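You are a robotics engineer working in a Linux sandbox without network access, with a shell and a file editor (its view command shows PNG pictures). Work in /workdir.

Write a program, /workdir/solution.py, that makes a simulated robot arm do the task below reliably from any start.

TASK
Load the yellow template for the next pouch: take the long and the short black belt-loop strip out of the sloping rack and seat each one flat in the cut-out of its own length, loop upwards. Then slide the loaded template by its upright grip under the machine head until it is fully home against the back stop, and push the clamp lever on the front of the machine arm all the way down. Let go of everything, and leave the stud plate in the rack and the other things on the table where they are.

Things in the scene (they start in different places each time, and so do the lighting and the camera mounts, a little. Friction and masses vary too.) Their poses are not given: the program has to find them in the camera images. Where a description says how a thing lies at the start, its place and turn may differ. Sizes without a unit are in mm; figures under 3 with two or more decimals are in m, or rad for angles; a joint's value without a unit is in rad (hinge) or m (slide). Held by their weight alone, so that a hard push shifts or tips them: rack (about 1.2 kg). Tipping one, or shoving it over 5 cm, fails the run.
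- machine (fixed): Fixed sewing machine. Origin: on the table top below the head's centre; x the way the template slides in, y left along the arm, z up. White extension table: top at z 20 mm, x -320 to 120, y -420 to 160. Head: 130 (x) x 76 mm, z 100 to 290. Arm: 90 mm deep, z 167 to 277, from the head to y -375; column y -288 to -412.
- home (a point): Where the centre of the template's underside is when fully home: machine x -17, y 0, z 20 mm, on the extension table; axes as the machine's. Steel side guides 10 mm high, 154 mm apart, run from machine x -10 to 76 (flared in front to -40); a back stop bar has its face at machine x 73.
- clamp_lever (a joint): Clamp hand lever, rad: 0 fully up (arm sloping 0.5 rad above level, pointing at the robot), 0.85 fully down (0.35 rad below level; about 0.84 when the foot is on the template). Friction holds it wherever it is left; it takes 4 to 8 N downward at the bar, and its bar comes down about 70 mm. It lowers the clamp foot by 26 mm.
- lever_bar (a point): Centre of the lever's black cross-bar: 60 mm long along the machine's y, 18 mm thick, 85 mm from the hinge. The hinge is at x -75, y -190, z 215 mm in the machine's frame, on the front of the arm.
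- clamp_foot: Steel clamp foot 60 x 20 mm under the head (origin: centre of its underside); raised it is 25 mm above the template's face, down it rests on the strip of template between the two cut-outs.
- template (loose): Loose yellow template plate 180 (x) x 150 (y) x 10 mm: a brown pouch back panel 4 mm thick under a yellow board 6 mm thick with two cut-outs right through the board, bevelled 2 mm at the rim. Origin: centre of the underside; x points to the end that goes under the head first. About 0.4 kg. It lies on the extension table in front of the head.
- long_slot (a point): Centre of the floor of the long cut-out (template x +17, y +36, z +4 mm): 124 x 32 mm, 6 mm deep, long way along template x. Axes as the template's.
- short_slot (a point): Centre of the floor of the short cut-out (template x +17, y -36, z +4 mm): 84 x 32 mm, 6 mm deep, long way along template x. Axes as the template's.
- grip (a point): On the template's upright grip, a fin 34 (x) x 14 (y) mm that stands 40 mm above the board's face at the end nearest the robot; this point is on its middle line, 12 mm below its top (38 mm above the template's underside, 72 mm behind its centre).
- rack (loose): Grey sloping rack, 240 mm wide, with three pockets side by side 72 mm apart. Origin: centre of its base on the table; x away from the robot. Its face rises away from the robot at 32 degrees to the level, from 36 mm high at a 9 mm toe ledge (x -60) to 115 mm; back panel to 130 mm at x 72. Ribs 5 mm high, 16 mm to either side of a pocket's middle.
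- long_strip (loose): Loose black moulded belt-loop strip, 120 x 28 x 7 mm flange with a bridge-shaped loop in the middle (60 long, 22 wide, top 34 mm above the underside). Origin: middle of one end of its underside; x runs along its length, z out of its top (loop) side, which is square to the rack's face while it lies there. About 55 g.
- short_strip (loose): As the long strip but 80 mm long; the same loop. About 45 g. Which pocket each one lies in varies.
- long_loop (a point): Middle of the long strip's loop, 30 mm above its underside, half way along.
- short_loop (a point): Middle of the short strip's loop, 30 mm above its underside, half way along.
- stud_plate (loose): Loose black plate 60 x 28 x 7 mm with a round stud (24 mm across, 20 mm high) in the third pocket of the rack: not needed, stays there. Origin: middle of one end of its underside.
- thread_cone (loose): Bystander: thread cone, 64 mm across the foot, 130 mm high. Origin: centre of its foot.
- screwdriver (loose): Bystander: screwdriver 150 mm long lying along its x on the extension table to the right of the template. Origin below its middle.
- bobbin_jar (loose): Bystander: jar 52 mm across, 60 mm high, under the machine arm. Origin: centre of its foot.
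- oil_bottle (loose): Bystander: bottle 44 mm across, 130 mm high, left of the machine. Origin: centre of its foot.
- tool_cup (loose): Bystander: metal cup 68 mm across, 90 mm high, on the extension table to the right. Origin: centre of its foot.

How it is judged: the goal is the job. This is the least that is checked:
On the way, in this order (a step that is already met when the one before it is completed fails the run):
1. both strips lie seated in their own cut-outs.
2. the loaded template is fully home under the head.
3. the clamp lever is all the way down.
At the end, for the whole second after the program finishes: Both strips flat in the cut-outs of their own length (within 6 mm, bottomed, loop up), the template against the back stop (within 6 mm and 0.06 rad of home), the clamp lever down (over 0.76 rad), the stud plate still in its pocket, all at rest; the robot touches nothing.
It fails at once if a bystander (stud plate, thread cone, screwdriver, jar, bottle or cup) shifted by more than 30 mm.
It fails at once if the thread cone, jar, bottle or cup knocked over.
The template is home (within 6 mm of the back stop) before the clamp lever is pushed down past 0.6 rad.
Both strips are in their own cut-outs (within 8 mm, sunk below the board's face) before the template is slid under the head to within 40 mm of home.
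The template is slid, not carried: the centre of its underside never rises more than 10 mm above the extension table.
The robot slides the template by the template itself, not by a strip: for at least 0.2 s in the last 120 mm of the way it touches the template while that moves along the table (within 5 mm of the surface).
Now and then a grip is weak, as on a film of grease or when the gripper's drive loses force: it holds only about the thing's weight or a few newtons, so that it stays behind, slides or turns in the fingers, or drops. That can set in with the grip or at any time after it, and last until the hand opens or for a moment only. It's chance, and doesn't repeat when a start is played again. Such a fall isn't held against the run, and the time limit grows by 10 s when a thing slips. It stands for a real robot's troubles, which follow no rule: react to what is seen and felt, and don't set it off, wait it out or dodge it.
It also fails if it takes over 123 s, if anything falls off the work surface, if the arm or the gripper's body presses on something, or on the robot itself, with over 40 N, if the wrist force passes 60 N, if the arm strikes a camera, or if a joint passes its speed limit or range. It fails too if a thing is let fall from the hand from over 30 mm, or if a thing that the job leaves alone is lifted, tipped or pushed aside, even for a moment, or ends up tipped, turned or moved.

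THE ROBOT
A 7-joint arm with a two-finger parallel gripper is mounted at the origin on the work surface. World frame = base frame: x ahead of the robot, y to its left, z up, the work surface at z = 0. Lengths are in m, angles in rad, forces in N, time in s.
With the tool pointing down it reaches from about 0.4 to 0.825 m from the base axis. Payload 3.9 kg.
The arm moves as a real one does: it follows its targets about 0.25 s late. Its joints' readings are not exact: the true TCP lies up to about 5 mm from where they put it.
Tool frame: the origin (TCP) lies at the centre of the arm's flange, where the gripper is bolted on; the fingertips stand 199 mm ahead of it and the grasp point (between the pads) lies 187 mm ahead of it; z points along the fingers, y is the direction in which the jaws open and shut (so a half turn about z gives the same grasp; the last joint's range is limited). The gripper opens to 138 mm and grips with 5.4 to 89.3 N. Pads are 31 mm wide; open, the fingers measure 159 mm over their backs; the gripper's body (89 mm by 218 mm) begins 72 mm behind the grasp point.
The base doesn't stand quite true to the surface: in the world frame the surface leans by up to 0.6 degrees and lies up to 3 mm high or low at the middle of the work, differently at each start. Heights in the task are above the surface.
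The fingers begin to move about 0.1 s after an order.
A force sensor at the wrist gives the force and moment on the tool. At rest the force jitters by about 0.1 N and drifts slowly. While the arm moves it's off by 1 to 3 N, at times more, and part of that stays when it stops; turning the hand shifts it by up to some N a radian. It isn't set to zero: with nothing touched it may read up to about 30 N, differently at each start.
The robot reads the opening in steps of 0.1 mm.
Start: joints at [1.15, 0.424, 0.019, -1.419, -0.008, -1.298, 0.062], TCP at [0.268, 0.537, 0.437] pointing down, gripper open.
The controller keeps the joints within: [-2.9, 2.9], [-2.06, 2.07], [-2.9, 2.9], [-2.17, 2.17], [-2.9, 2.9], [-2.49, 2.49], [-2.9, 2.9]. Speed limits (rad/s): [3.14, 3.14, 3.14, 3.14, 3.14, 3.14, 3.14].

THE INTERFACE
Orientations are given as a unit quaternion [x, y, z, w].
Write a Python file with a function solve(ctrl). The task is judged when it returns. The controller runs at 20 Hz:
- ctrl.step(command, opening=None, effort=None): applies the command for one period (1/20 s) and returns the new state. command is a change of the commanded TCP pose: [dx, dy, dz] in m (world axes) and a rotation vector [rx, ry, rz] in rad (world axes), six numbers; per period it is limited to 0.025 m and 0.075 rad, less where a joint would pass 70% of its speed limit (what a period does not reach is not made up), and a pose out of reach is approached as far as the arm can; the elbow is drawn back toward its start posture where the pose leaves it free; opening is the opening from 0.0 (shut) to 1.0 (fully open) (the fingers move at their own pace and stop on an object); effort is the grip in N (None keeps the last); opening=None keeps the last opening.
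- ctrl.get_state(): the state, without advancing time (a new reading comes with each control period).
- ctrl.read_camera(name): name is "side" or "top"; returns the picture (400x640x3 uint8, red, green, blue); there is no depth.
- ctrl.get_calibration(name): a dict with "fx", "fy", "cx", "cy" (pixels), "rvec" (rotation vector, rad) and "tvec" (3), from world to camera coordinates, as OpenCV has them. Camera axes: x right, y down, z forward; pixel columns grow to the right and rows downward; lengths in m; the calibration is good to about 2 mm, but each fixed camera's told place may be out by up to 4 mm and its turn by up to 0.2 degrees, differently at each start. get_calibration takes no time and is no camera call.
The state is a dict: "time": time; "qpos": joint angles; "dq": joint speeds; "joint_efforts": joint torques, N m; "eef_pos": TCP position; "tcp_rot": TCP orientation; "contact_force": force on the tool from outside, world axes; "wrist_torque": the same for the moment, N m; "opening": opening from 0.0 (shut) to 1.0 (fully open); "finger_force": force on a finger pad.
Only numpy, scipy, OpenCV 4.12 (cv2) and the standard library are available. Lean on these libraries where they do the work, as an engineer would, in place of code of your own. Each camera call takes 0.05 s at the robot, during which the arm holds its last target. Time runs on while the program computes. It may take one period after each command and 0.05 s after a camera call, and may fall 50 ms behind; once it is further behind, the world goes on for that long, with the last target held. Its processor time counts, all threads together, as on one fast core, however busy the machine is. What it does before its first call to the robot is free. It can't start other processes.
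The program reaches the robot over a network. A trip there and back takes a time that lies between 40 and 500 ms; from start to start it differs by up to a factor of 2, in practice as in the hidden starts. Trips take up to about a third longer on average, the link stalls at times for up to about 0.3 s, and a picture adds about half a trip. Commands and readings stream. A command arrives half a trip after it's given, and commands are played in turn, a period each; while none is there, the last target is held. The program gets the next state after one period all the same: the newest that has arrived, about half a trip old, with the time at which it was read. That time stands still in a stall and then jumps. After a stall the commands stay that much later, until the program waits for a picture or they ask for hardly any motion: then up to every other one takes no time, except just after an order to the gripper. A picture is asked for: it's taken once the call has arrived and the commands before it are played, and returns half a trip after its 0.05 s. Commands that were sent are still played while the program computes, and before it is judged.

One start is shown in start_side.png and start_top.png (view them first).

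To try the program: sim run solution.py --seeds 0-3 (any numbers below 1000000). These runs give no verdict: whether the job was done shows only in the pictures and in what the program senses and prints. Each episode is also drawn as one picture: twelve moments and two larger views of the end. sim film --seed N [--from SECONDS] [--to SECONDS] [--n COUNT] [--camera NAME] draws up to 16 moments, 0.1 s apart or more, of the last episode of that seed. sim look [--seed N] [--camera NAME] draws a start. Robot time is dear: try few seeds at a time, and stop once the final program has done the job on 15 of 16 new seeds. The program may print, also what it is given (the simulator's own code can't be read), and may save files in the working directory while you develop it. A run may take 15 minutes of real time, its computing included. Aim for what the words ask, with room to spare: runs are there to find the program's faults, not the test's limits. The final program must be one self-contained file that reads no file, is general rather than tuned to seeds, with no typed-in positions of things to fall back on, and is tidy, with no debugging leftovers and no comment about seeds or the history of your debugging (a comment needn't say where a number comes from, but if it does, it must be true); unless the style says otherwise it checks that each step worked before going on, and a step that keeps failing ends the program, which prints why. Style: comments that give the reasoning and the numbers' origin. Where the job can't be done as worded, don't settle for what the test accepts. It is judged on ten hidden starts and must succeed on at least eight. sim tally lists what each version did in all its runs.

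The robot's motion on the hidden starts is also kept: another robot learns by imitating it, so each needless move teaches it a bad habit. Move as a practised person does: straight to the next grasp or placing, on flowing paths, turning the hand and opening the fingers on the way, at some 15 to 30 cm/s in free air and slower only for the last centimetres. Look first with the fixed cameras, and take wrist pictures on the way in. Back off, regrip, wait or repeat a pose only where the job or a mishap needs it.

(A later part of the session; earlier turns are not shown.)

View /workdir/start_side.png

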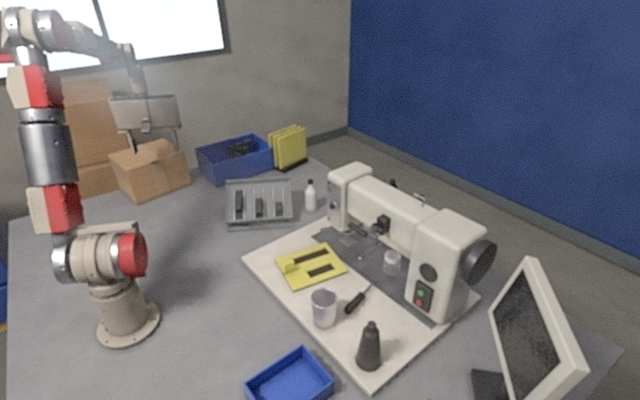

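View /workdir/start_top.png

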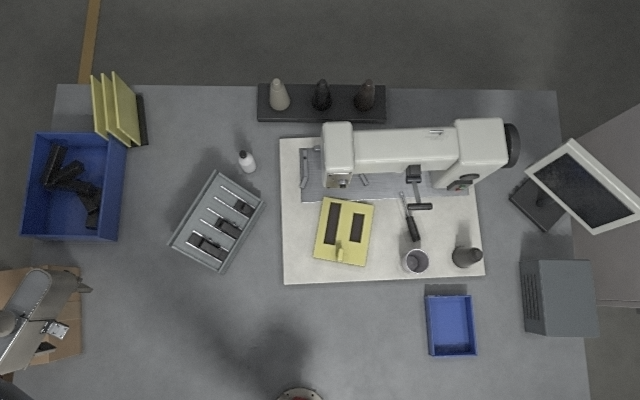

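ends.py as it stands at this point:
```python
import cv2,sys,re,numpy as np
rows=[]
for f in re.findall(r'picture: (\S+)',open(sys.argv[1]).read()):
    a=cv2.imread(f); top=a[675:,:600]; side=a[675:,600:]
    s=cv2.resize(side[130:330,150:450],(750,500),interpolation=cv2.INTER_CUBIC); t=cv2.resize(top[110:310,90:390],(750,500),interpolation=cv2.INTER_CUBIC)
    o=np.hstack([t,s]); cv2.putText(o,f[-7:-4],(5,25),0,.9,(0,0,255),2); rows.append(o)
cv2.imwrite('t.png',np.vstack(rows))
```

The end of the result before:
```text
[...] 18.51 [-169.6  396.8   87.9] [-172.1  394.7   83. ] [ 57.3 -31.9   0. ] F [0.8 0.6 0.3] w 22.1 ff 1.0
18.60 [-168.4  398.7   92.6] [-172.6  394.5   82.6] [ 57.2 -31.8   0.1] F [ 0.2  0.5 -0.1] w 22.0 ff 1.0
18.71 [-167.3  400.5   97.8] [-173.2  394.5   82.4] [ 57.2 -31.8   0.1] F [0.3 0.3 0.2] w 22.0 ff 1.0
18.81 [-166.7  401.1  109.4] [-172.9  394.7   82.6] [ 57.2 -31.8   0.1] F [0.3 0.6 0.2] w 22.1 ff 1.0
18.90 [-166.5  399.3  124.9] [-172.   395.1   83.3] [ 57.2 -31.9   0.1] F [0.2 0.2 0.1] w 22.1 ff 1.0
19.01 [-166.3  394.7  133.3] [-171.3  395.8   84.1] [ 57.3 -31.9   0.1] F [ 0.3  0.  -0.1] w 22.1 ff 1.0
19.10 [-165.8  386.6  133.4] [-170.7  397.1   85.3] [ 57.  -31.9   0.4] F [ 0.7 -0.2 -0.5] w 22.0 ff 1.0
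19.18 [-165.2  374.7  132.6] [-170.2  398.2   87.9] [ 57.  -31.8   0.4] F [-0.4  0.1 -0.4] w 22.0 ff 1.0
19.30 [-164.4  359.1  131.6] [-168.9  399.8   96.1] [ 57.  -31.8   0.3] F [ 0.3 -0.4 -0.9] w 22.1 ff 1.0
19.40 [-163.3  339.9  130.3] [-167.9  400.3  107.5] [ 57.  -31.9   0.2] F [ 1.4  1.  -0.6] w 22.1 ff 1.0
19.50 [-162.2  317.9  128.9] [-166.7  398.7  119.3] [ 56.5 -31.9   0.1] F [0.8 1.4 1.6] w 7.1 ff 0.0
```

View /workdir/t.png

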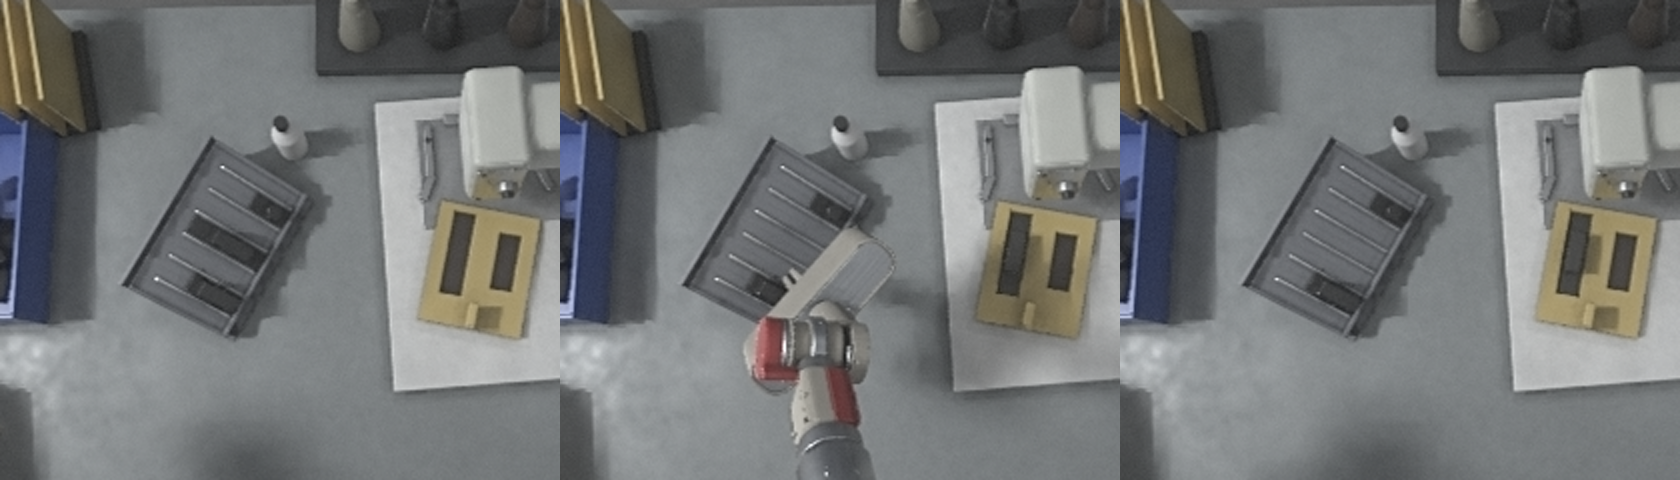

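```bash
cd /workdir && awk 'length>120' solution.py; cp solution.py v_final.py; sim run solution.py --seeds 310-313 2>&1 | grep -v WARN | tee f5.txt; python3 ends.py f5.txt 2>&1 | grep -v WARN
```

View /workdir/t.png

```text
seed 310: ran (36.98 s, 0.37 s of it while the program computed)
  peaks (forces smoothed over 0.04 s; joint_speed as a share of its limit): {'wrist_N': 27.64, 'joint_speed': 0.44}
seed 311: ran (40.33 s, 0.38 s of it while the program computed)
  peaks (forces smoothed over 0.04 s; joint_speed as a share of its limit): {'wrist_N': 27.54, 'joint_speed': 0.5}
seed 312: ran (38.95 s, 0.39 s of it while the program computed)
  peaks (forces smoothed over 0.04 s; joint_speed as a share of its limit): {'wrist_N': 27.06, 'joint_speed': 0.47}
seed 313: ran (38.84 s, 0.38 s of it while the program computed)
  peaks (forces smoothed over 0.04 s; joint_speed as a share of its limit): {'wrist_N': 31.71, 'joint_speed': 0.41}
seed 310 drawn, picture: /workdir/pics/film_65_310.png
seed 311 drawn, picture: /workdir/pics/film_65_311.png
seed 312 drawn, picture: /workdir/pics/film_65_312.png
seed 313 drawn, picture: /workdir/pics/film_65_313.png
4 run
```

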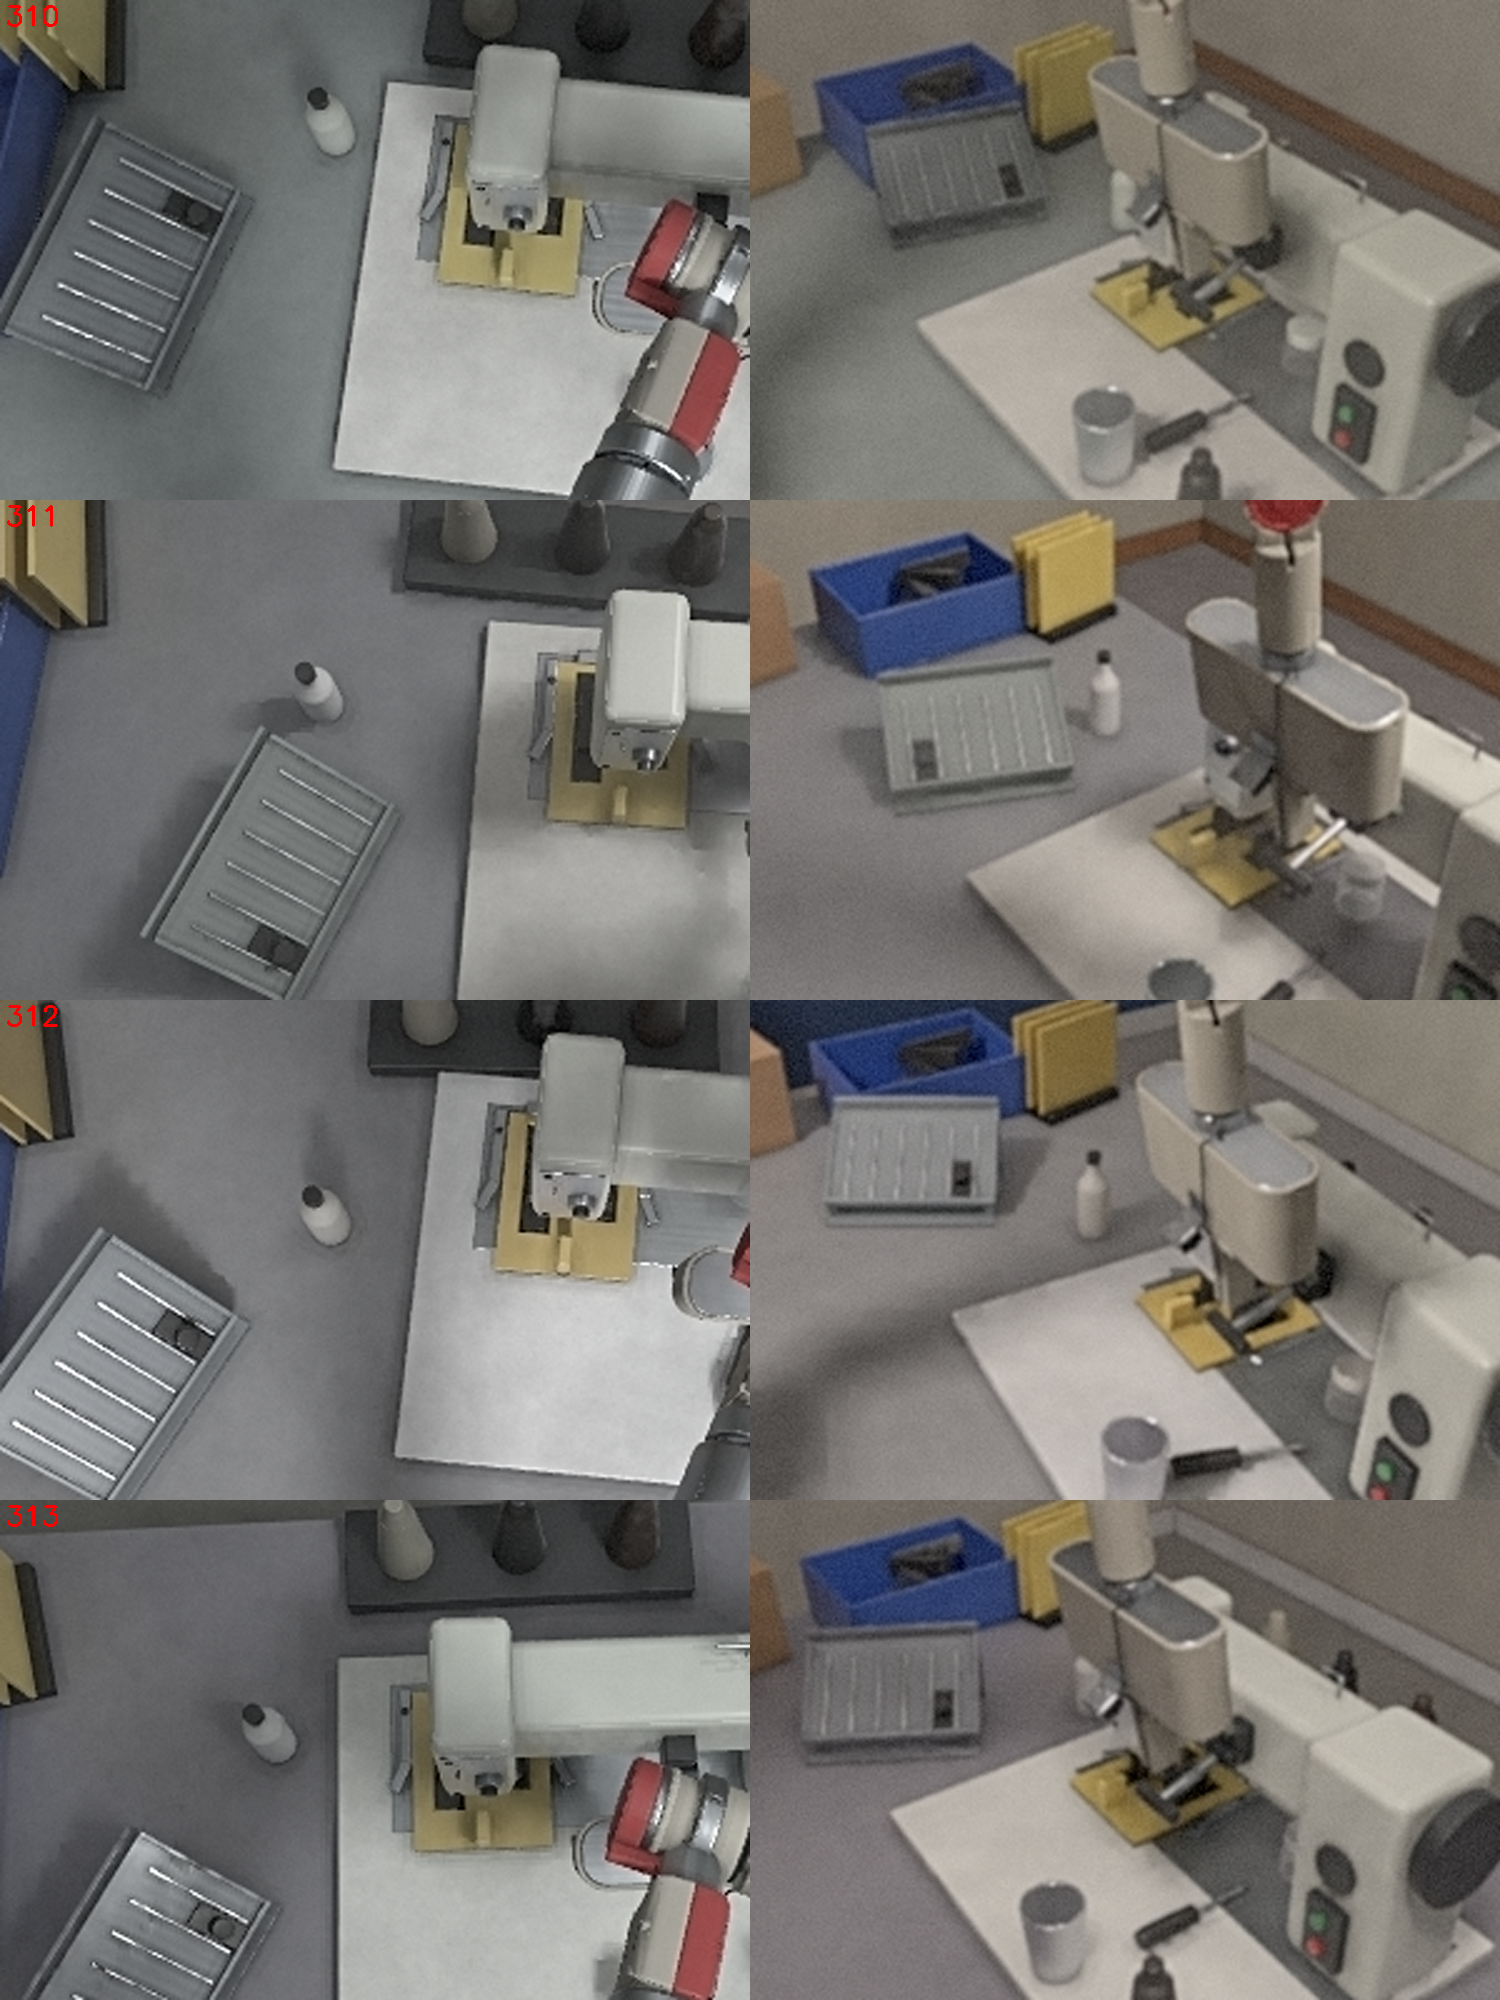

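```bash
cd /workdir && sim run solution.py --seeds 314-317 2>&1 | grep -v WARN | tee f6.txt; python3 ends.py f6.txt 2>&1 | grep -v WARN
```

View /workdir/t.png

```text
seed 314: ran (37.33 s, 0.41 s of it while the program computed)
  peaks (forces smoothed over 0.04 s; joint_speed as a share of its limit): {'wrist_N': 21.55, 'joint_speed': 0.45}
seed 315: ran (37.04 s, 0.38 s of it while the program computed)
  peaks (forces smoothed over 0.04 s; joint_speed as a share of its limit): {'wrist_N': 22.54, 'joint_speed': 0.66}
seed 316: ran (34.91 s, 0.38 s of it while the program computed)
  peaks (forces smoothed over 0.04 s; joint_speed as a share of its limit): {'wrist_N': 23.04, 'joint_speed': 0.42}
seed 317: ran (39.68 s, 0.38 s of it while the program computed)
  peaks (forces smoothed over 0.04 s; joint_speed as a share of its limit): {'wrist_N': 24.44, 'joint_speed': 0.35}
seed 314 drawn, picture: /workdir/pics/film_69_314.png
seed 315 drawn, picture: /workdir/pics/film_69_315.png
seed 316 drawn, picture: /workdir/pics/film_69_316.png
seed 317 drawn, picture: /workdir/pics/film_69_317.png
4 run
```

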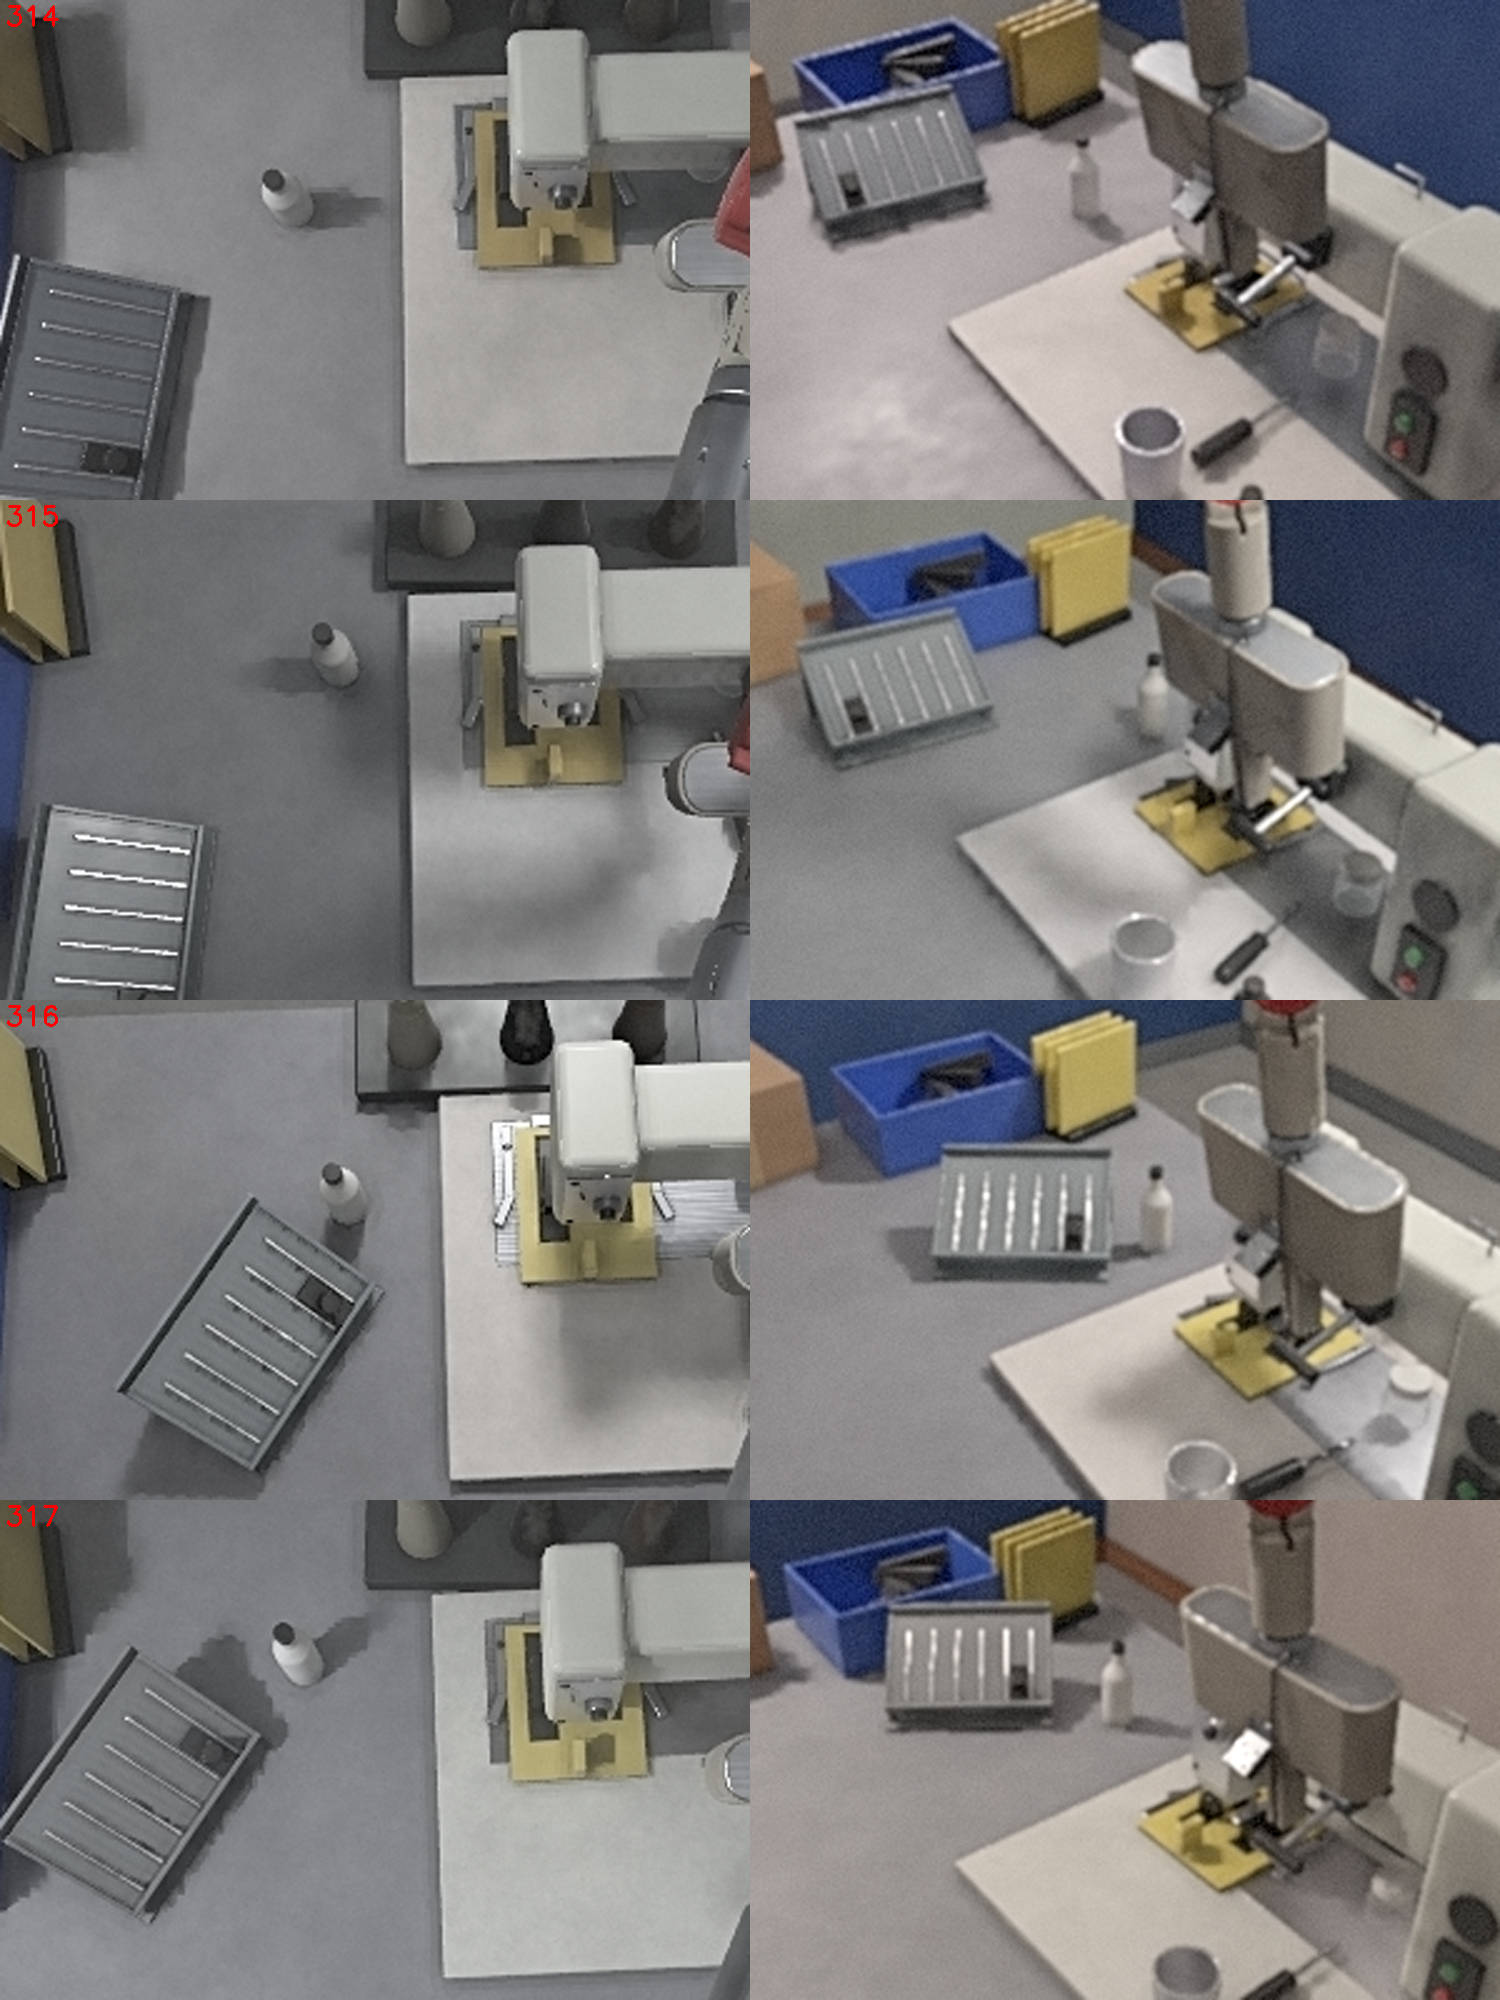

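```bash
cd /workdir && sim run solution.py --seeds 318-321 2>&1 | grep -v WARN | tee f7.txt; python3 ends.py f7.txt 2>&1 | grep -v WARN
```

View /workdir/t.png

```text
seed 318: ran (34.28 s, 0.35 s of it while the program computed)
  peaks (forces smoothed over 0.04 s; joint_speed as a share of its limit): {'wrist_N': 22.64, 'joint_speed': 0.36}
seed 319: ran (49.03 s, 0.34 s of it while the program computed)
  peaks (forces smoothed over 0.04 s; joint_speed as a share of its limit): {'wrist_N': 24.83, 'joint_speed': 0.45}
seed 320: ran (37.69 s, 0.36 s of it while the program computed)
  peaks (forces smoothed over 0.04 s; joint_speed as a share of its limit): {'wrist_N': 22.61, 'joint_speed': 0.48}
seed 321: ran (37.99 s, 0.35 s of it while the program computed)
  peaks (forces smoothed over 0.04 s; joint_speed as a share of its limit): {'wrist_N': 24.62, 'joint_speed': 0.5}
seed 318 drawn, picture: /workdir/pics/film_73_318.png
seed 319 drawn, picture: /workdir/pics/film_73_319.png
seed 320 drawn, picture: /workdir/pics/film_73_320.png
seed 321 drawn, picture: /workdir/pics/film_73_321.png
4 run
```

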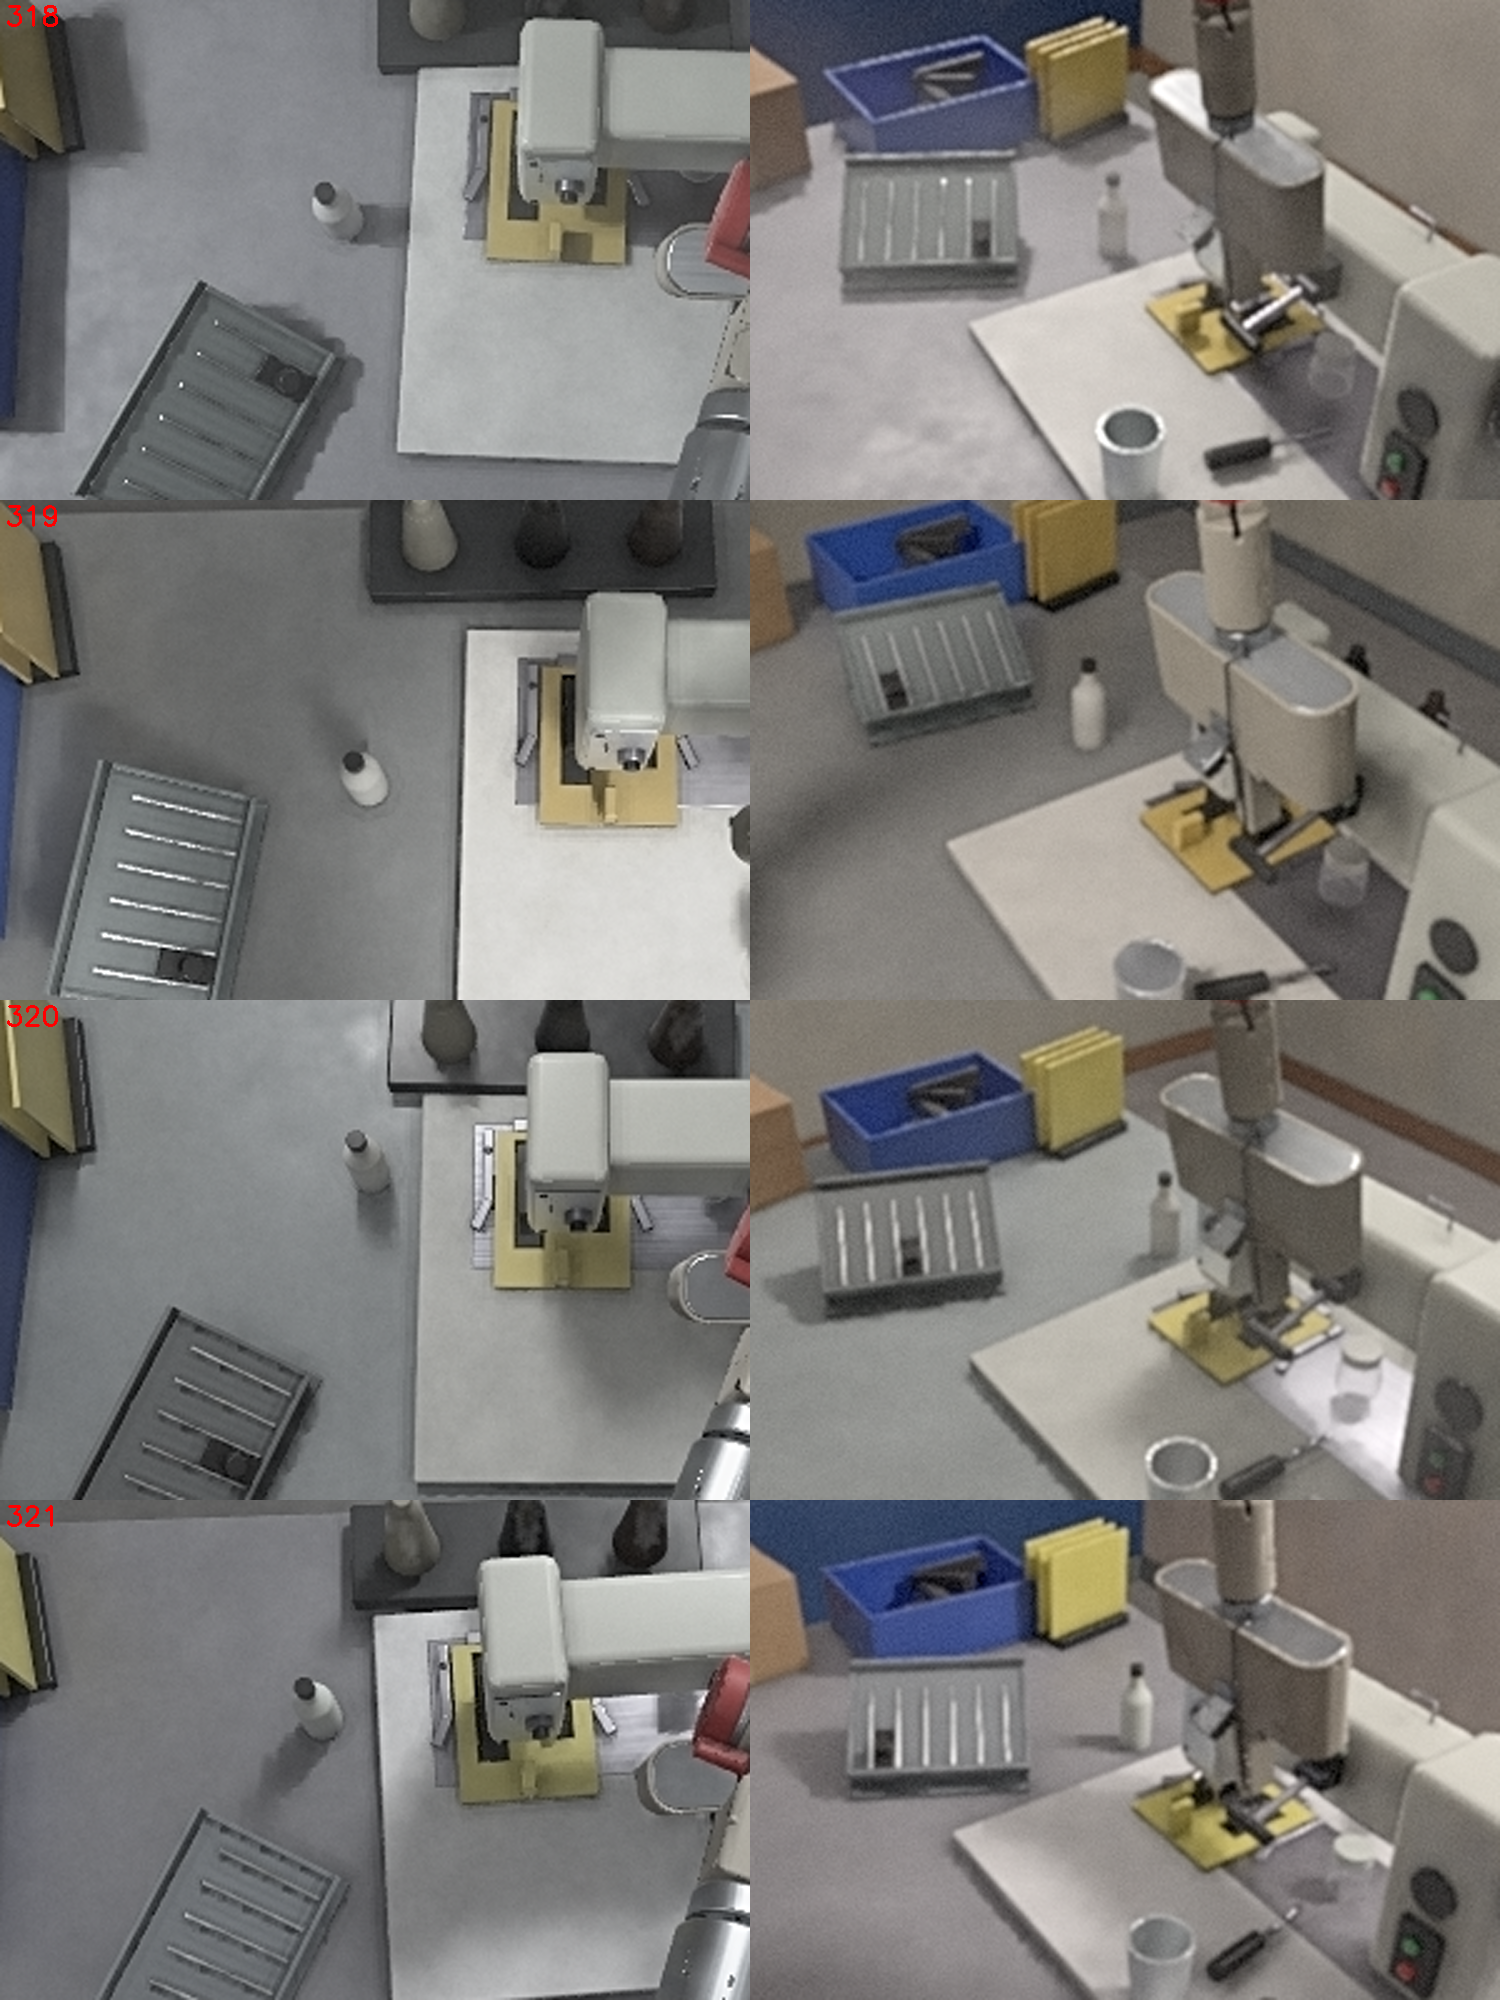

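View /workdir/pics/film_73_319.png

```bash
cd /workdir && sim run solution.py --seeds 322-325 2>&1 | grep -v WARN | tee f8.txt; python3 ends.py f8.txt 2>&1 | grep -v WARN; sim tally | tail -4
```

View /workdir/t.png

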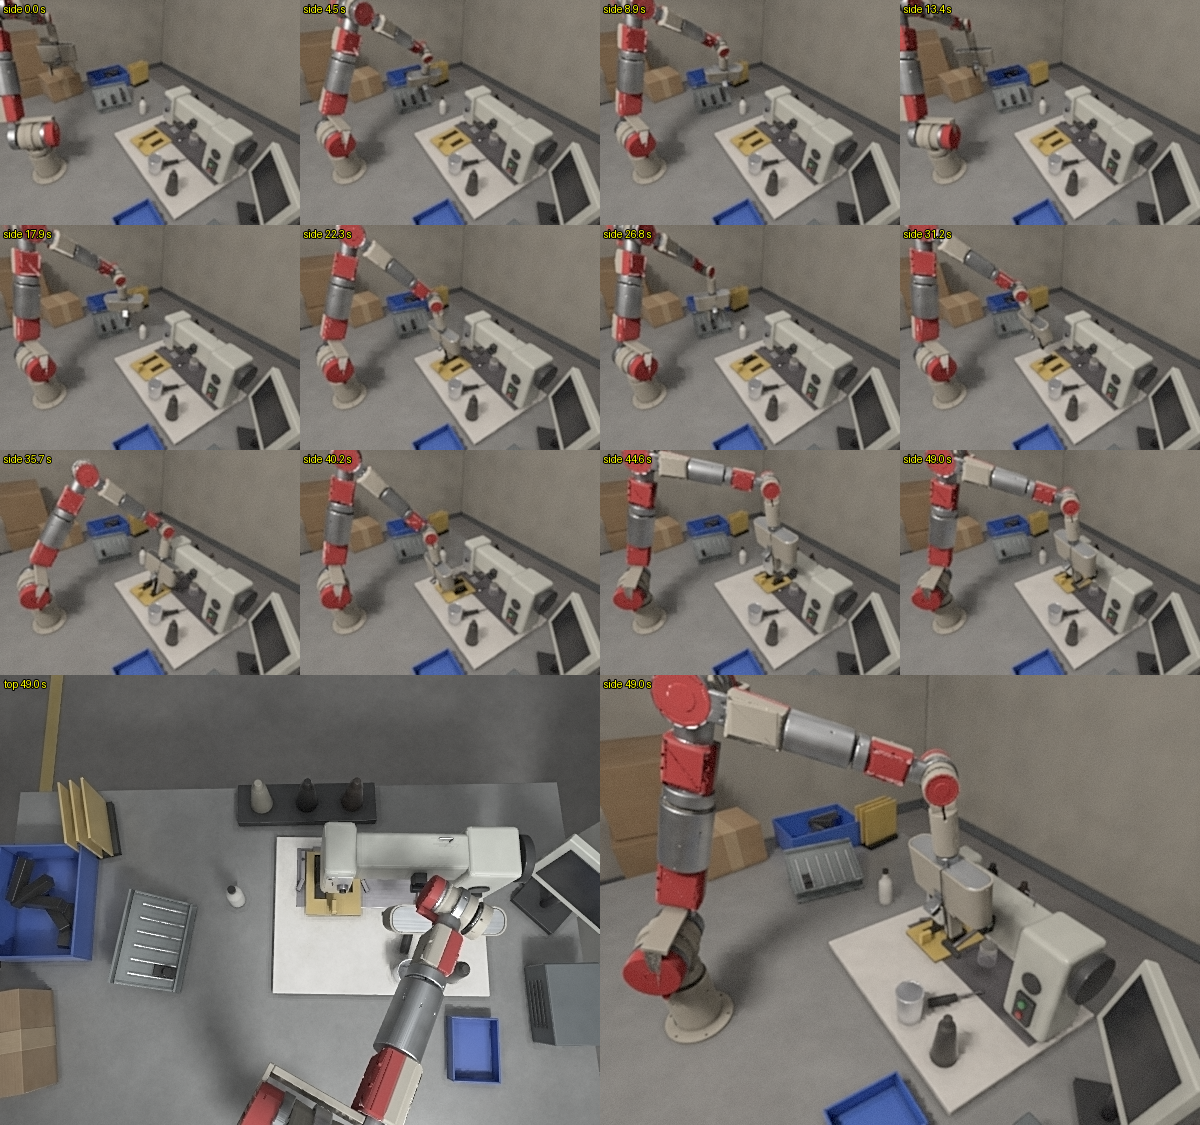

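```text
seed 322: ran (42.4 s, 0.39 s of it while the program computed)
  peaks (forces smoothed over 0.04 s; joint_speed as a share of its limit): {'wrist_N': 31.5, 'joint_speed': 0.64}
seed 323: ran (35.26 s, 0.4 s of it while the program computed)
  peaks (forces smoothed over 0.04 s; joint_speed as a share of its limit): {'wrist_N': 29.82, 'joint_speed': 0.45}
seed 324: ran (36.22 s, 0.4 s of it while the program computed)
  peaks (forces smoothed over 0.04 s; joint_speed as a share of its limit): {'wrist_N': 29.76, 'joint_speed': 0.42}
seed 325: ran (40.35 s, 0.38 s of it while the program computed)
  peaks (forces smoothed over 0.04 s; joint_speed as a share of its limit): {'wrist_N': 25.58, 'joint_speed': 0.35}
seed 322 drawn, picture: /workdir/pics/film_77_322.png
seed 323 drawn, picture: /workdir/pics/film_77_323.png
seed 324 drawn, picture: /workdir/pics/film_77_324.png
seed 325 drawn, picture: /workdir/pics/film_77_325.png
4 run
version 19, x.py: 2 runs, on seeds 29,64; peak wrist force 26 N, highest fall 0 mm, largest shift of a thing to be left alone 0 mm
version 20, solution.py: 8 runs, on seeds 300-307; peak wrist force 28 N, highest fall 1 mm, largest shift of a thing to be left alone 2 mm
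version 21, x.py: 2 runs, on seeds 49,306; peak wrist force 25 N, highest fall 0 mm, largest shift of a thing to be left alone 0 mm
version 22, solution.py as it stands: 16 runs, on seeds 310-325; peak wrist force 32 N, highest fall 0 mm, largest shift of a thing to be left alone 2 mm
```

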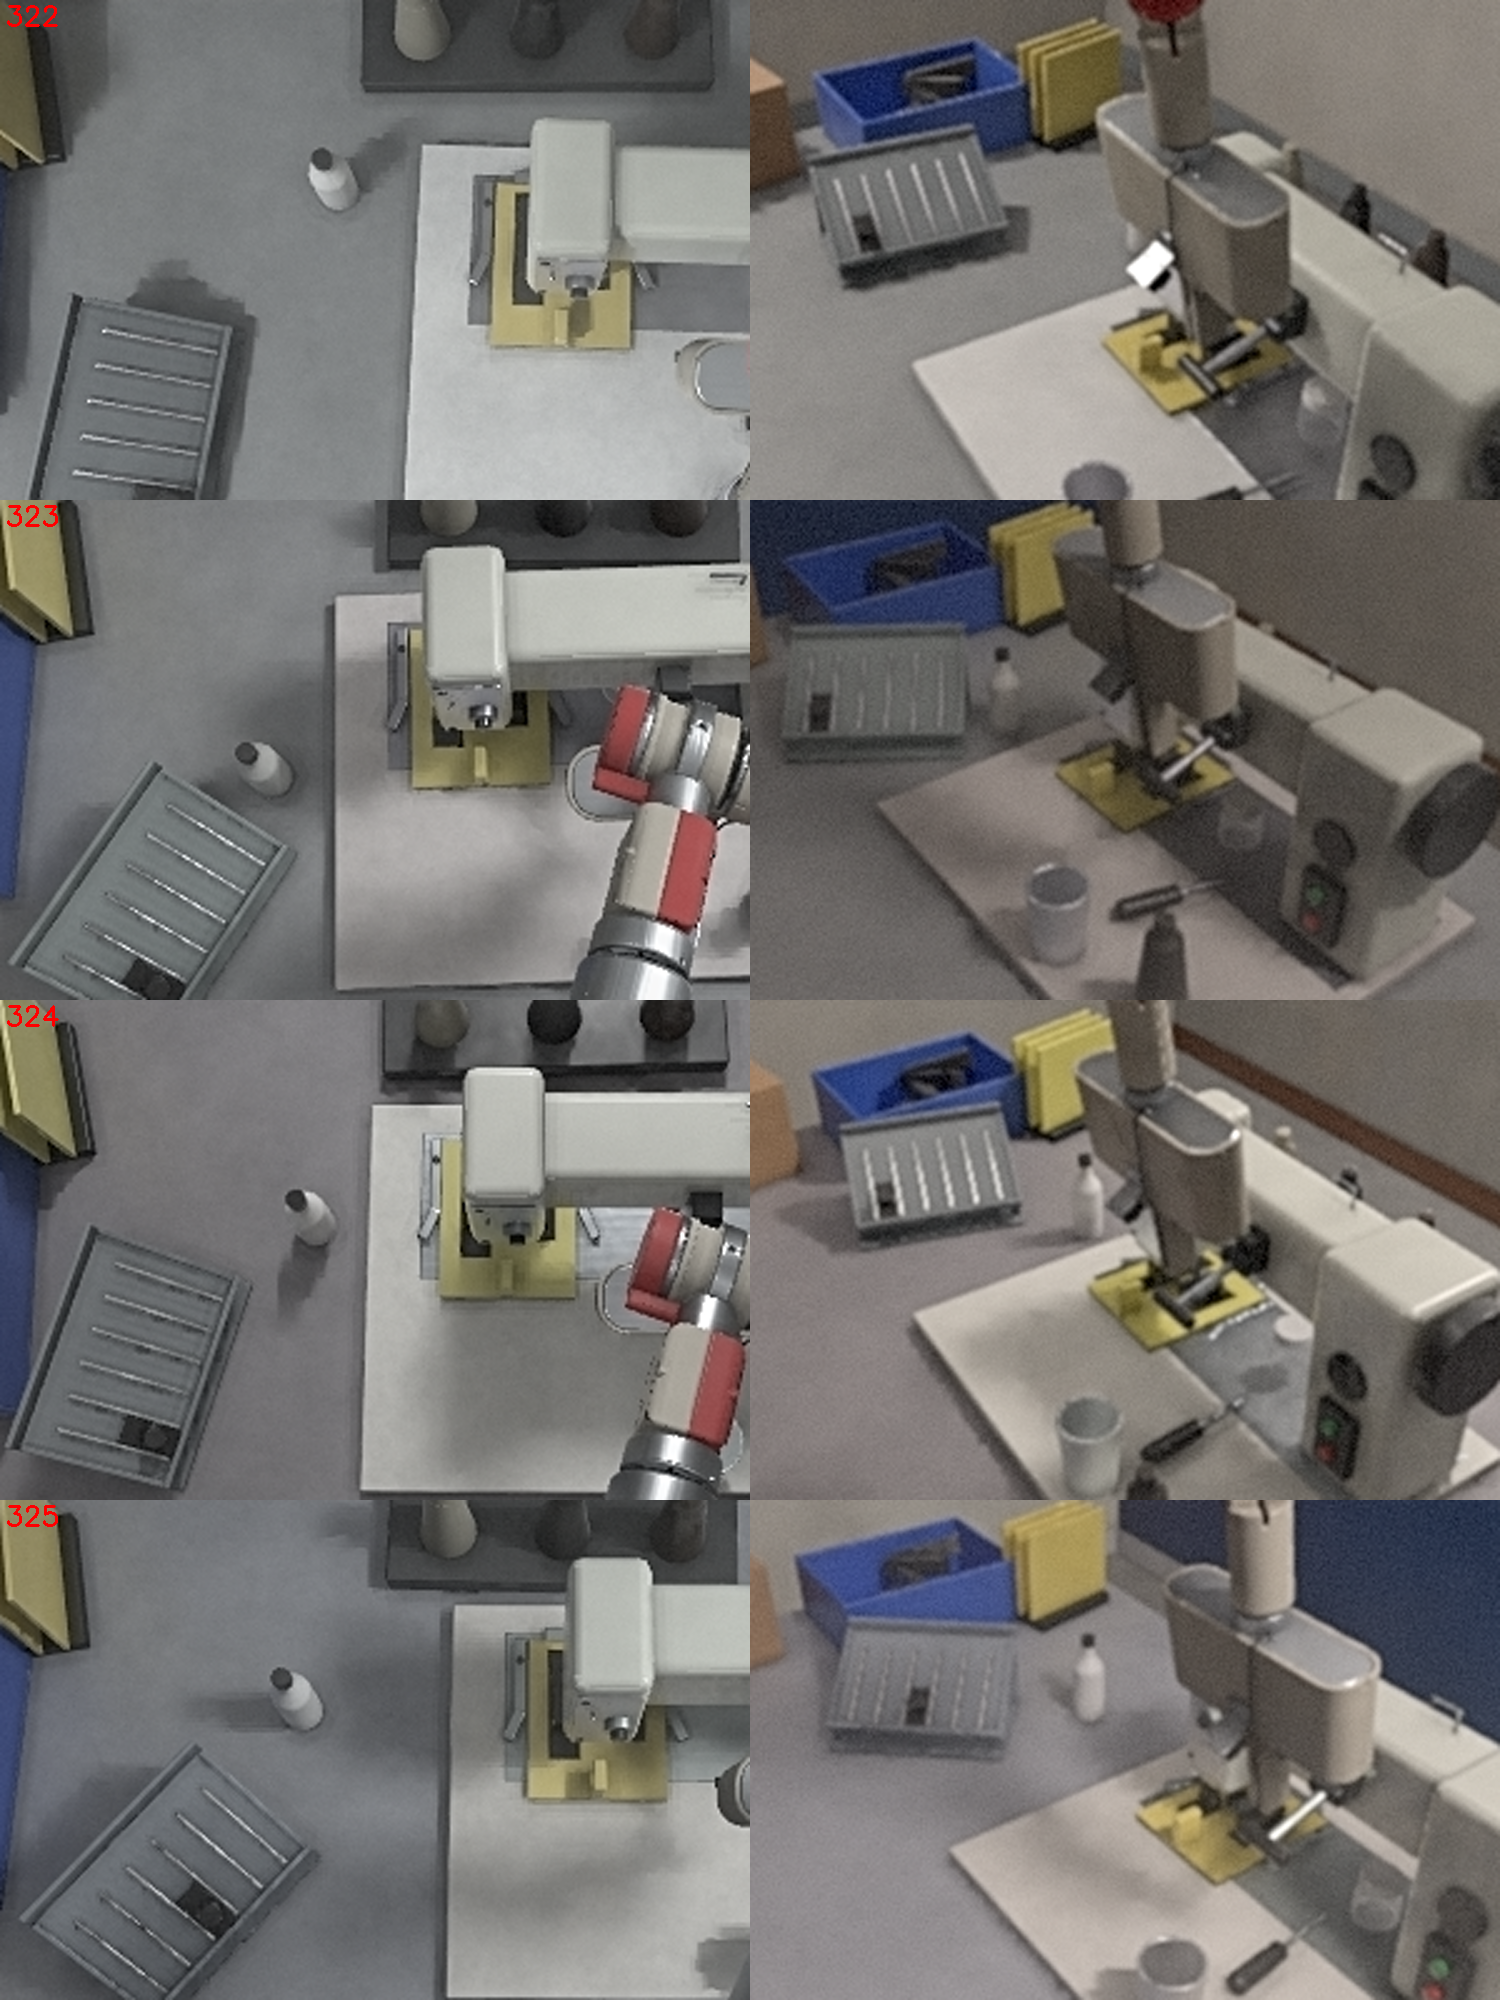

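View /workdir/pics/film_77_322.png

```bash
cd /workdir && cmp solution.py v_final.py && echo same; grep -n '^import\|^from\|print(' solution.py
```

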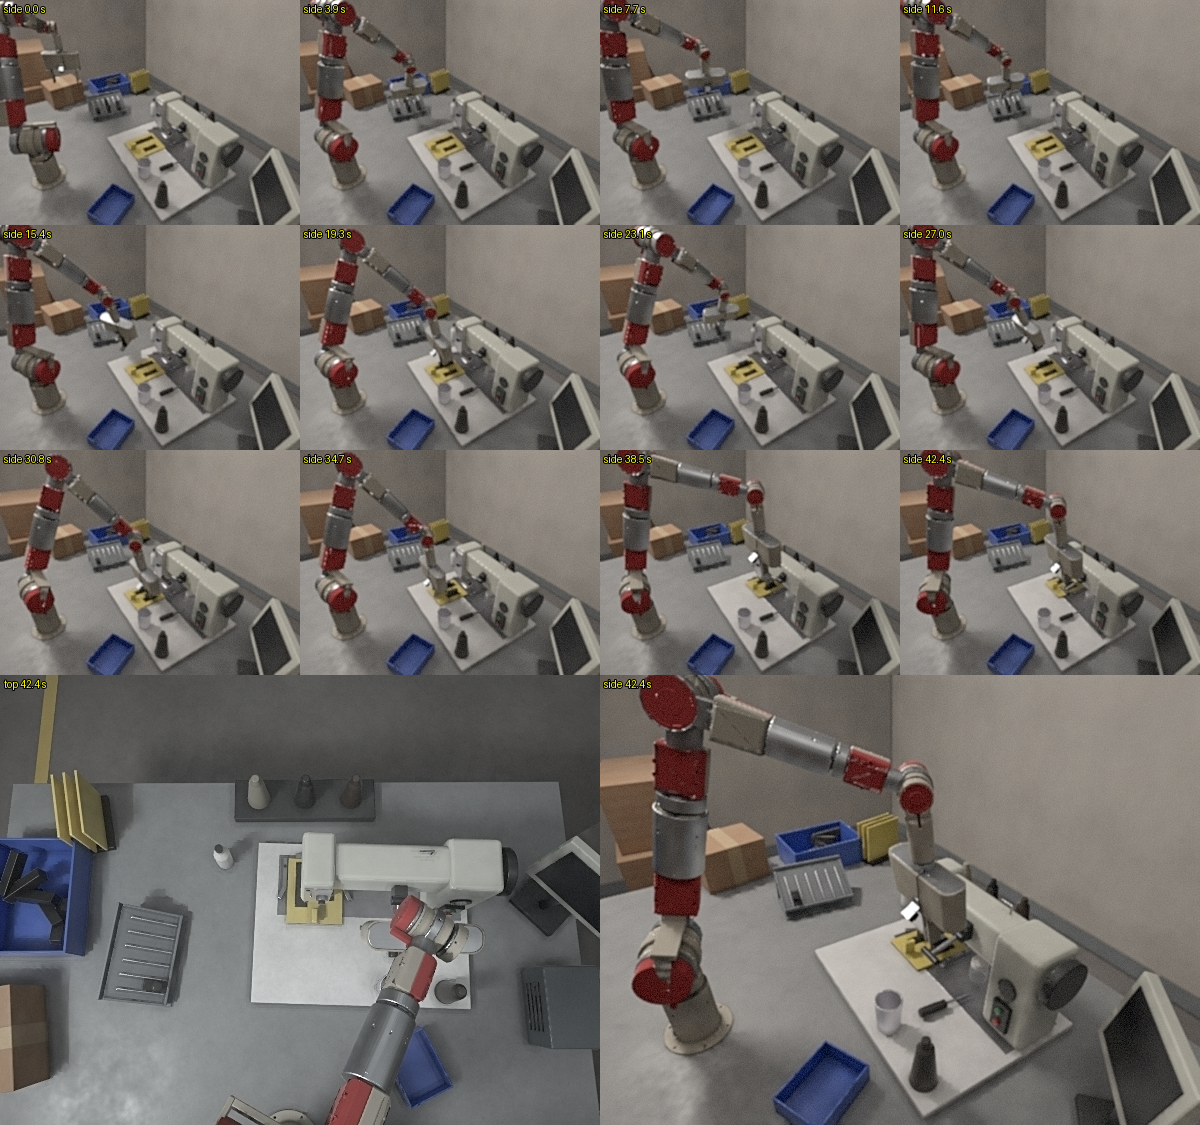

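```text
same
14:import itertools
15:from collections import Counter, deque, namedtuple
17:import cv2
18:import numpy as np
19:from scipy.ndimage import gaussian_filter1d, map_coordinates
20:from scipy.optimize import least_squares
21:from scipy.spatial.transform import Rotation
1179:        print(f"Stopped: {failure}.")
```

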